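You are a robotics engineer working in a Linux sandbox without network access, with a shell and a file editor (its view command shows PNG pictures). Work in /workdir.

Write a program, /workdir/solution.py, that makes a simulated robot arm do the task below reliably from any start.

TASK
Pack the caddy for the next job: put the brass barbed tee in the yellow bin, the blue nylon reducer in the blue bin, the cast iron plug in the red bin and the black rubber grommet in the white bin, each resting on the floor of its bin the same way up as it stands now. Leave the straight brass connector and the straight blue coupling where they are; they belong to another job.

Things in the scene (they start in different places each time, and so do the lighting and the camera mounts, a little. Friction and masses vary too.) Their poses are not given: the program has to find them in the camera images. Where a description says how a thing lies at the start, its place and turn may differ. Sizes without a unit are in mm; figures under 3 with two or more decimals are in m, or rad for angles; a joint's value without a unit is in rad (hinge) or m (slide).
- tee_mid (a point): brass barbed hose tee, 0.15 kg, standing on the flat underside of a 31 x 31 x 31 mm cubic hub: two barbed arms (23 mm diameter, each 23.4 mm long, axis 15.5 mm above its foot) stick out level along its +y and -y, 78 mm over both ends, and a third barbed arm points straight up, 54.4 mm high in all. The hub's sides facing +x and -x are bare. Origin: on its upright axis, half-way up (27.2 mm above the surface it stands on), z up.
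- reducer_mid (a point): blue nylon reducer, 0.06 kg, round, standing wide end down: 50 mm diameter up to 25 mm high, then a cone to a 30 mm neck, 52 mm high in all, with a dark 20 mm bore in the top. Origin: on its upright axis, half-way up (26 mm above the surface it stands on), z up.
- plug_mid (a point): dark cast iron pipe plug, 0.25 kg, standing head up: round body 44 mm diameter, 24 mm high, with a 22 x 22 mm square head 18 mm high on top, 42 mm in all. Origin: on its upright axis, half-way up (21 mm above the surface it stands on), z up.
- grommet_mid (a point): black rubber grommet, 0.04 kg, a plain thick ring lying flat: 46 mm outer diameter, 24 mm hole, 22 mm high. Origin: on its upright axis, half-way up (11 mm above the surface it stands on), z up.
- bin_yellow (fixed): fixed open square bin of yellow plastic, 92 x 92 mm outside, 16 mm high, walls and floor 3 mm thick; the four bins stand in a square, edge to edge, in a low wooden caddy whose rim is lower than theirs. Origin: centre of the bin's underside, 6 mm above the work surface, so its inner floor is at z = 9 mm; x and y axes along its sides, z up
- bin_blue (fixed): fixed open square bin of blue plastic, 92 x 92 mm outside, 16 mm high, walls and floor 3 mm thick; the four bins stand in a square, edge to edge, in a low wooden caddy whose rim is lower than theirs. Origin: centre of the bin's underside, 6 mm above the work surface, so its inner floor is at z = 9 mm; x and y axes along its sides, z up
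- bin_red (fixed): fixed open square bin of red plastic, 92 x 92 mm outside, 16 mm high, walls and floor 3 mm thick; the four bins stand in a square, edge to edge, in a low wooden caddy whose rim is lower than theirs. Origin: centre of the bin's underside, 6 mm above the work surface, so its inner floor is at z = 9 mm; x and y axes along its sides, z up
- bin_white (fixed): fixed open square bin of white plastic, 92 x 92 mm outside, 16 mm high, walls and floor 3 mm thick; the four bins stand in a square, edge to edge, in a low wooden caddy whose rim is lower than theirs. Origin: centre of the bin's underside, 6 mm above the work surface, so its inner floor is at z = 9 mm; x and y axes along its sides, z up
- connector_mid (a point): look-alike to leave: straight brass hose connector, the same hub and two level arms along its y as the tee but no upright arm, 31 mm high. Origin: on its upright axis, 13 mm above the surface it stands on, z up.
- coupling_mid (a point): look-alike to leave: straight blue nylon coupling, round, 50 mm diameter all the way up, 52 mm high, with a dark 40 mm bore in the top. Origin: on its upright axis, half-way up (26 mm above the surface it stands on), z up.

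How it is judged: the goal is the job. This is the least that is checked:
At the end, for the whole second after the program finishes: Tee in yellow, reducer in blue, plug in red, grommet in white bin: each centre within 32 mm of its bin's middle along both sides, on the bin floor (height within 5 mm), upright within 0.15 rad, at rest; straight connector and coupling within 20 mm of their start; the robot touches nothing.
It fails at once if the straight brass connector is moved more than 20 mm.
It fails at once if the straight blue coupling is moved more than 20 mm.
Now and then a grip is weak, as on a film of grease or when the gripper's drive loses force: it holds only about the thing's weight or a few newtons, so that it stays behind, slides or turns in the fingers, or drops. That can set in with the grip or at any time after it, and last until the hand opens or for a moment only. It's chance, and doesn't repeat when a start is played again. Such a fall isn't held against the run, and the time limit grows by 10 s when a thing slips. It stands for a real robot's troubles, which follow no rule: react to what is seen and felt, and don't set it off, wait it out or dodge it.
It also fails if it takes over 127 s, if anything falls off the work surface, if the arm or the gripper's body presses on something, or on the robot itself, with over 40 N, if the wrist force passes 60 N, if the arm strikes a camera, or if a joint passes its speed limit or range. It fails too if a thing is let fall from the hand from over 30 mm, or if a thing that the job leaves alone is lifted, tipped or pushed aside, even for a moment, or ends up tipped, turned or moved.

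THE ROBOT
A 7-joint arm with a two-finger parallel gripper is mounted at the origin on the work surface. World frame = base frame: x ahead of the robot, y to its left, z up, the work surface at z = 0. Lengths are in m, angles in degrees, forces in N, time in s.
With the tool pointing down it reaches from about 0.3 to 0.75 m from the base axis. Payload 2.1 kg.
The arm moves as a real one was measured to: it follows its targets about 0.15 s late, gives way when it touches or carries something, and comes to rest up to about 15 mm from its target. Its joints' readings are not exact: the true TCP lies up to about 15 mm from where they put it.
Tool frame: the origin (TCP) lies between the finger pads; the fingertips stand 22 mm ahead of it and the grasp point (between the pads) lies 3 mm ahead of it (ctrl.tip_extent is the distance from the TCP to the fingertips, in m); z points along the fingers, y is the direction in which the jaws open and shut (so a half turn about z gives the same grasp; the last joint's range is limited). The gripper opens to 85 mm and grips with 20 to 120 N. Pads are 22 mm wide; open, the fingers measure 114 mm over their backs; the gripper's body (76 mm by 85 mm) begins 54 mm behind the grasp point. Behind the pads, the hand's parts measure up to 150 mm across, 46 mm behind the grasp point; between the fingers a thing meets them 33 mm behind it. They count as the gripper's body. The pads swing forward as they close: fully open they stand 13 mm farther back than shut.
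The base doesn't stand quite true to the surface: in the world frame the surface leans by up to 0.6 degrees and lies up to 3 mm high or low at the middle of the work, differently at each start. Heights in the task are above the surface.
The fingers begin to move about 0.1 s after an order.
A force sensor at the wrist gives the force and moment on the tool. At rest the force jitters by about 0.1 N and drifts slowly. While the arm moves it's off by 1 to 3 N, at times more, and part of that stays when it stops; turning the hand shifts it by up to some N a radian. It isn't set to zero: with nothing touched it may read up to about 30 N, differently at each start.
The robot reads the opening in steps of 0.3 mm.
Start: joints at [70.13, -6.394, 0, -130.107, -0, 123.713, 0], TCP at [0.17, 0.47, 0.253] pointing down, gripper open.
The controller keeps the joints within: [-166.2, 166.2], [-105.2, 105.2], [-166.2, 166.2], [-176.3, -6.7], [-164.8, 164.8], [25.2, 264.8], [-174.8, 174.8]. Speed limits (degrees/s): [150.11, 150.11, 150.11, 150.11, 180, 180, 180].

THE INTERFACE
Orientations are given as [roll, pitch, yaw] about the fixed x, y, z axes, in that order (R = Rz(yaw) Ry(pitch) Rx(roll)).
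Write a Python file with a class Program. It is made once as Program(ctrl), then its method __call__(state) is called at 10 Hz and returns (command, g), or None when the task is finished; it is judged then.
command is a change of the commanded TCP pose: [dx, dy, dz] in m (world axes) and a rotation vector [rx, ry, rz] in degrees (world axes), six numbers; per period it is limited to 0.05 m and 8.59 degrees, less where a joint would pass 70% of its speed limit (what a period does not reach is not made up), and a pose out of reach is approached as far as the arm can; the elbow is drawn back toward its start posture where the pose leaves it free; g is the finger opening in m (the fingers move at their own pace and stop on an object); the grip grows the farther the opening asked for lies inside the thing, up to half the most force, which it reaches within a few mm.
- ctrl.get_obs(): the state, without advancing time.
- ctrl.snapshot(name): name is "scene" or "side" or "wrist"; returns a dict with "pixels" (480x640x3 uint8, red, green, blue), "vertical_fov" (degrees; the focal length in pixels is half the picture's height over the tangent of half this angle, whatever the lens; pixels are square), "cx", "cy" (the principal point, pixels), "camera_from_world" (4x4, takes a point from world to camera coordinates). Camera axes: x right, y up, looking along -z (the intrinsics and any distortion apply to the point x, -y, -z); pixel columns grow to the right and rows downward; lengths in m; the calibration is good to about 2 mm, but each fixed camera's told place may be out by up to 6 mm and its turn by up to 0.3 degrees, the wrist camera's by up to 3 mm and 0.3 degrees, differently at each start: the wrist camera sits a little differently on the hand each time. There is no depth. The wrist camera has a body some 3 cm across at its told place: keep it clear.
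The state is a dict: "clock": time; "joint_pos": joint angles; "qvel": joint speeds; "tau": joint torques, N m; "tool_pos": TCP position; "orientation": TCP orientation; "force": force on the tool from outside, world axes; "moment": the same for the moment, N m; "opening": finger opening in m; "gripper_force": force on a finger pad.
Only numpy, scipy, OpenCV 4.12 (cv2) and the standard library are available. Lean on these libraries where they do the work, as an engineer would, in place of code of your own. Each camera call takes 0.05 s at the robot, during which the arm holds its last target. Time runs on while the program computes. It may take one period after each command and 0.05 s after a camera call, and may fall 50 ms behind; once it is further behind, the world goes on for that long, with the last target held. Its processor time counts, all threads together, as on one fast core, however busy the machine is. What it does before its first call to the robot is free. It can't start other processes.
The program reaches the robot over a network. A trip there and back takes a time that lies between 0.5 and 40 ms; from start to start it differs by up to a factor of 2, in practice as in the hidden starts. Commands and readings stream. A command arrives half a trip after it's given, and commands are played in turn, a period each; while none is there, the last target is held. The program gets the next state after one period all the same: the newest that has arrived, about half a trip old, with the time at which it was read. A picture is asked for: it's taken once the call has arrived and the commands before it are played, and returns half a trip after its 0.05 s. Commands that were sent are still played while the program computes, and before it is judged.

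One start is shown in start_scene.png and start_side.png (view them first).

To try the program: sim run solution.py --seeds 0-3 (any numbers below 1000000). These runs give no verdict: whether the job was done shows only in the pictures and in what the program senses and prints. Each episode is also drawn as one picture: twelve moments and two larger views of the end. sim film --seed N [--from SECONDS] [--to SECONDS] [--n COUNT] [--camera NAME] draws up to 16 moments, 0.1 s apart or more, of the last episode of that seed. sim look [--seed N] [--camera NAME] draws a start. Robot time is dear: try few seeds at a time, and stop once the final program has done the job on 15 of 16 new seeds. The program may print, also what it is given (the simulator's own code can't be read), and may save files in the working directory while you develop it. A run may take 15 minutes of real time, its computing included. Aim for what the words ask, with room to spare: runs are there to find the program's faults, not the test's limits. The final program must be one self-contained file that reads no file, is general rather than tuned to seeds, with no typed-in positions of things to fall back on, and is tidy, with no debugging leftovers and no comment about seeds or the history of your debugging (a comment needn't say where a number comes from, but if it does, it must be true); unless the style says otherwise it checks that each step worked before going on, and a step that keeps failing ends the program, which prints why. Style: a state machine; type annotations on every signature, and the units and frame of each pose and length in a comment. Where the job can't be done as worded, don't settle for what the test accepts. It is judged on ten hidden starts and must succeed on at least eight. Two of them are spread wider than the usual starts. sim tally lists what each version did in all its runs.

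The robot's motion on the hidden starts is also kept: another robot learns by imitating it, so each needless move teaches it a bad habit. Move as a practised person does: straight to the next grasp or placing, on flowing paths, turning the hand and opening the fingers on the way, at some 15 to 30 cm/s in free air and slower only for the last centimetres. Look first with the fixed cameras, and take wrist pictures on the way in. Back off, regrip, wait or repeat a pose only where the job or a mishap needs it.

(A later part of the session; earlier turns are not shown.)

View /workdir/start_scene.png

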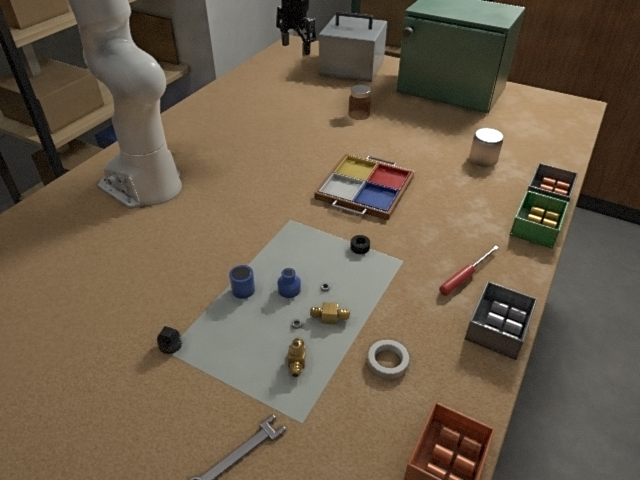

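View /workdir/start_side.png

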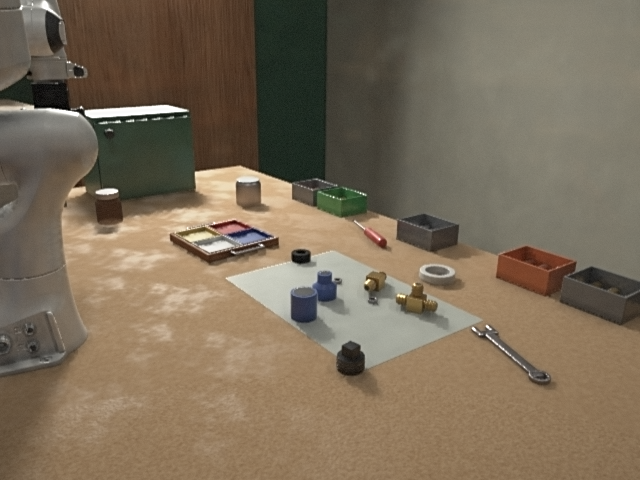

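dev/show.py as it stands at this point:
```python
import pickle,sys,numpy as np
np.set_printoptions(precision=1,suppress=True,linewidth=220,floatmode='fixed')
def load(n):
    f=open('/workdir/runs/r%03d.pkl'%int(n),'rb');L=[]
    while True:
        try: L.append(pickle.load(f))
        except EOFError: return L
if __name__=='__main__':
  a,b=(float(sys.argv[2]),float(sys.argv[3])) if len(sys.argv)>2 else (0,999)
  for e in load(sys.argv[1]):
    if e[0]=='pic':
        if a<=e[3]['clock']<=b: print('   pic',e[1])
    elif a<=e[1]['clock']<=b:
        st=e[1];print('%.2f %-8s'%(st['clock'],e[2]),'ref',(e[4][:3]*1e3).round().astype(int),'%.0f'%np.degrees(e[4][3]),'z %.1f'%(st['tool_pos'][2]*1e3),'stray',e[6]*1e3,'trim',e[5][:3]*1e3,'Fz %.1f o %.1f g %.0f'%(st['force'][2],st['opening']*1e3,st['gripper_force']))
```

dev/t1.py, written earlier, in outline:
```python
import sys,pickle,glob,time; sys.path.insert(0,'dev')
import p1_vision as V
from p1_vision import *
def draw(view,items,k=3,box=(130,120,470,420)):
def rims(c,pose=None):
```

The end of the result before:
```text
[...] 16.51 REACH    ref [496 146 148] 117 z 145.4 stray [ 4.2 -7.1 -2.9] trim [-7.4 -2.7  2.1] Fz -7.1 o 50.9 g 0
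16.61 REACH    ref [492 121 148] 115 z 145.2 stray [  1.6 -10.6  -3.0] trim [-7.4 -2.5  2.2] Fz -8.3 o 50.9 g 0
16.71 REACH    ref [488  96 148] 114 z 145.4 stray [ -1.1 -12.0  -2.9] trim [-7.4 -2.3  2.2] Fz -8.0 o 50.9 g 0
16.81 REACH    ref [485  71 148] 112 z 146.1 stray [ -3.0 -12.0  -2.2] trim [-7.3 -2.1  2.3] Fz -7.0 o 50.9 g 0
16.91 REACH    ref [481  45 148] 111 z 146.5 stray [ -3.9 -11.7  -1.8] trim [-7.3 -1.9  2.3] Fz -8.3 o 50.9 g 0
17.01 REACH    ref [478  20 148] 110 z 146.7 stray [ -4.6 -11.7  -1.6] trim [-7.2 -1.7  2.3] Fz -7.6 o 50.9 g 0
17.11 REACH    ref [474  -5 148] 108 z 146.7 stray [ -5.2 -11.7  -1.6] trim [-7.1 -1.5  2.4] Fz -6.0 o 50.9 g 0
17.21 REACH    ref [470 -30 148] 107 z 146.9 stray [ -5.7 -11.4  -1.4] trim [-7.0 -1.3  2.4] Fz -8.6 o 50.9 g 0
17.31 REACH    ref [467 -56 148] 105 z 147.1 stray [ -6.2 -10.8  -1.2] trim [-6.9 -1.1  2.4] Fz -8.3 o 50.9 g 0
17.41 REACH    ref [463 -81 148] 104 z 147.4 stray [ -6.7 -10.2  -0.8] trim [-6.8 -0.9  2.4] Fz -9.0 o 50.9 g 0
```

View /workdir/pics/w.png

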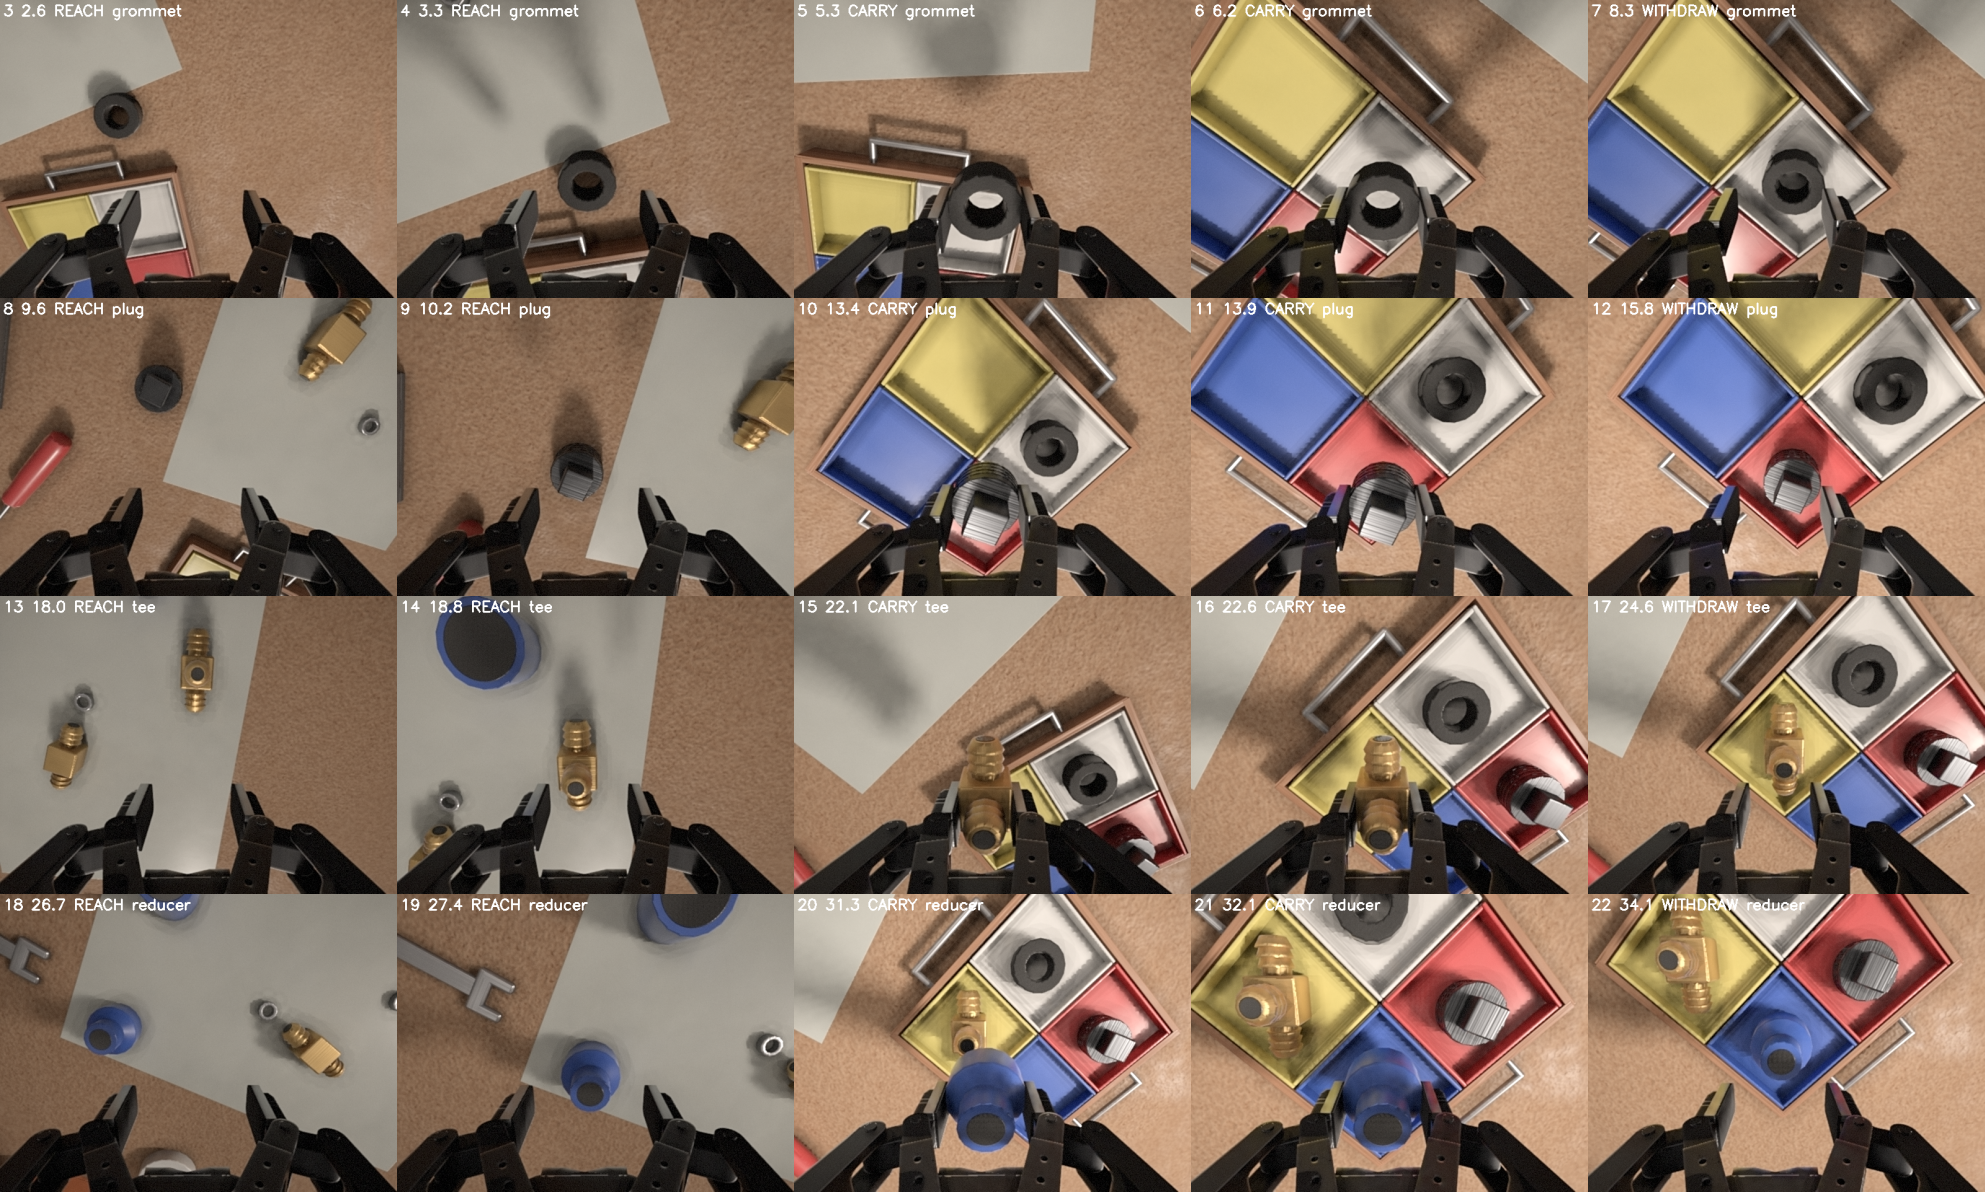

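```bash
cd /workdir; cat > dev/sysid.py <<'E'
import sys; sys.path.insert(0,'dev')
from show import load
import numpy as np
from scipy.spatial.transform import Rotation as R
np.set_printoptions(precision=3,suppress=True,linewidth=200)
DH=[(0,.333,0),(0,0,-90),(0,.316,90),(.0825,0,90),(-.0825,.384,-90),(0,0,90),(.088,0,90)]
def fk(q,L=.2520):
    T=np.eye(4);ax=[]
    for (a,d,al),t in zip(DH,q):
        al=np.radians(al);c,s,ca,sa=np.cos(t),np.sin(t),np.cos(al),np.sin(al)
        T=T@np.array([[c,-s,0,a],[s*ca,c*ca,-sa,-d*sa],[s*sa,c*sa,ca,d*ca],[0,0,0,1]]);ax.append(T.copy())
    p=T[:3,3]+L*T[:3,2]
    J=np.array([np.r_[np.cross(A[:3,2],p-A[:3,3]),A[:3,2]] for A in ax]).T
    return p,T[:3,:3],J
def data(n):
    L=[e for e in load(n) if e[0]=='tick' and e[-1] is not None]
    st=[e[1] for e in L]
    t=np.array([s['clock'] for s in st]);q=np.radians([s['joint_pos'] for s in st]);qd=np.radians([s['qvel'] for s in st])
    p=np.array([.17,.47,.253]);p=np.array(st[0]['tool_pos']);Rm=R.from_euler('xyz',st[0]['orientation'],degrees=True).as_matrix()
    E=[];qt=[]
    for k,e in enumerate(L):
        pm=np.array(e[1]['tool_pos']);Rs=R.from_euler('xyz',e[1]['orientation'],degrees=True).as_matrix()
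        x=q[k].copy();p0,R0,_=fk(x);off=R0.T@Rs;dp=pm-p0
        for _ in range(4):
            a,b,J=fk(x);er=np.r_[p-a-dp,R.from_matrix(Rm@(b@off).T).as_rotvec()];x+=np.linalg.pinv(J)@er
        qt.append(x)
        c=e[-1][0];p=p+c[:3];Rm=R.from_rotvec(np.radians(c[3:])).as_matrix()@Rm
    return t,q,qd,np.array(qt),L
if __name__=='__main__':
  for n in sys.argv[1:]:
    t,q,qd,qt,L=data(n)
    s=L[50][1];p,Rm,J=fk(q[50]);print((s['tool_pos']-p)@Rm,R.from_matrix(Rm.T@R.from_euler('xyz',s['orientation'],degrees=True).as_matrix()).as_rotvec(degrees=True))
    print(np.degrees(q.min(0)),np.degrees(q.max(0)))
    ok=np.r_[False,np.diff(t)<.11]&np.array([e[2] in('REACH','CARRY','DESCEND','WITHDRAW') for e in L]);ok[:8]=False
    qdd=np.gradient(qd,t,axis=0)
    for j in range(7):
        A=np.c_[qd[:,j],np.tanh(qd[:,j]/.02),qdd[:,j],np.ones(len(t))][ok];y=(qt-q)[ok,j]
        c=np.linalg.lstsq(A,y,rcond=None)[0];print(j+1,'lag %.3f fric %.1f mrad acc %.4f off %.1f'%(c[0],c[1]*1e3,c[2],c[3]*1e3),'res mrad %.1f'%(np.std(A@c-y)*1e3),'speed %.2f'%qd[:,j].std())
E
python3 dev/sysid.py 0
cat > dev/t6.py <<'E'
import sys; sys.path.insert(0,'dev')
from t1 import *
from show import load
np.set_printoptions(precision=1,suppress=True,linewidth=200)
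K={k.name:k for p in LOOK_ALIKES for k in p}
L=[e for e in load(sys.argv[1]) if e[0]=='pic' and e[4] in('CARRY','SET_DOWN','WITHDRAW')]
ims=[]
for e in L:
    out=''
    for pitch in (.092,.093,.094,.095):
        v=View.of(e[2]);tool=v.camera@np.linalg.inv(e[10]);v.hide(hand_shape(e[3]['opening']),tool,8)
        if e[4]!='WITHDRAW': v.hide(K[e[5]].shape,tool@e[9],12)
        for k,p in e[6].items(): v.hide(K[k].shape,p,6)
        c=Caddy(e[7],{k:np.r_[np.sign(b[:2])*pitch/2,b[2]] for k,b in e[8].items()})
        f=refine_caddy(v,c,.02,(.01,.008,.004,.05));out+=' | %s %.1f'%(apply(f.pose,c.bins[K[e[5]].bin_colour])*1e3,f.score)
        if pitch==.093: ims.append(draw(v,rims(c,f.pose),2,(0,0,640,400)))
    print(e[5][:4],e[4][:4],out)
cv2.imwrite('pics/w.png',np.vstack([ims[1],ims[4]]))
E
python3 dev/t6.py 0
```

View /workdir/pics/w.png

```text
[0.000 0.000 0.006] [-0.000  0.000  0.000]
[ -25.613  -14.219  -25.674 -150.455   -5.411  123.721 -128.791] [ 70.130  48.487   7.745 -81.430  11.189 158.466   0.000]
1 lag 0.129 fric 11.2 mrad acc 0.0227 off 9.2 res mrad 9.6 speed 0.19
2 lag 0.199 fric 17.4 mrad acc 0.0233 off -5.4 res mrad 14.0 speed 0.21
3 lag 0.171 fric -3.5 mrad acc 0.0048 off -7.1 res mrad 9.9 speed 0.11
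4 lag 0.259 fric 10.2 mrad acc 0.0268 off -3.6 res mrad 15.1 speed 0.22
5 lag 0.189 fric 22.7 mrad acc 0.0140 off 0.3 res mrad 11.5 speed 0.08
6 lag 0.107 fric 39.2 mrad acc 0.0218 off -6.3 res mrad 21.6 speed 0.14
7 lag 0.199 fric 18.6 mrad acc 0.0160 off 6.2 res mrad 15.9 speed 0.32
grom CARR  | [499.6 200.2  13.6] 2.0 | [500.2 201.1  11.7] 2.0 | [500.8 201.9   9.8] 2.0 | [501.5 202.8   8.0] 2.0
grom CARR  | [497.0 197.8  18.7] 5.5 | [495.9 197.9  18.7] 6.3 | [495.3 198.1  18.2] 5.3 | [494.5 198.3  17.8] 5.2
grom WITH  | [495.8 197.4  20.3] 6.2 | [495.7 197.5  19.1] 7.2 | [495.1 197.7  18.6] 6.9 | [494.5 197.9  18.3] 6.3
plug CARR  | [515.4 286.0  17.0] 8.4 | [514.9 287.0  16.4] 8.9 | [514.3 288.0  15.2] 8.1 | [513.7 288.9  14.8] 6.8
plug CARR  | [515.7 288.4  18.3] 10.1 | [515.3 288.9  17.6] 11.8 | [515.0 289.5  17.2] 10.7 | [514.8 290.1  17.0] 10.0
plug WITH  | [516.0 288.8  18.3] 10.3 | [515.4 289.2  17.6] 12.1 | [514.9 289.7  17.3] 11.3 | [514.4 290.1  16.6] 10.6
tee CARR  | [584.9 179.5  13.1] 4.1 | [585.9 179.2  13.1] 4.2 | [586.8 179.2  13.0] 3.9 | [587.7 179.2  12.7] 3.6
tee CARR  | [586.7 178.9  17.2] 6.5 | [587.8 178.9  15.1] 7.2 | [588.4 178.8  14.1] 6.9 | [589.1 178.7  13.1] 6.5
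tee WITH  | [587.4 177.4  19.5] 10.5 | [588.2 177.4  17.9] 11.3 | [588.9 177.3  16.8] 10.1 | [589.6 177.0  15.7] 7.8
redu CARR  | [605.3 266.9  19.7] 11.5 | [606.1 267.7  18.2] 11.5 | [606.7 268.7  17.0] 11.4 | [607.0 269.6  15.9] 8.7
redu CARR  | [606.5 270.2  18.9] 10.1 | [607.1 270.5  18.7] 11.8 | [607.7 270.8  17.6] 11.1 | [608.8 270.7  16.6] 9.4
redu WITH  | [607.2 268.6  20.7] 11.6 | [607.8 269.1  19.4] 12.1 | [608.4 269.7  18.2] 11.5 | [608.9 270.4  17.3] 10.3
```

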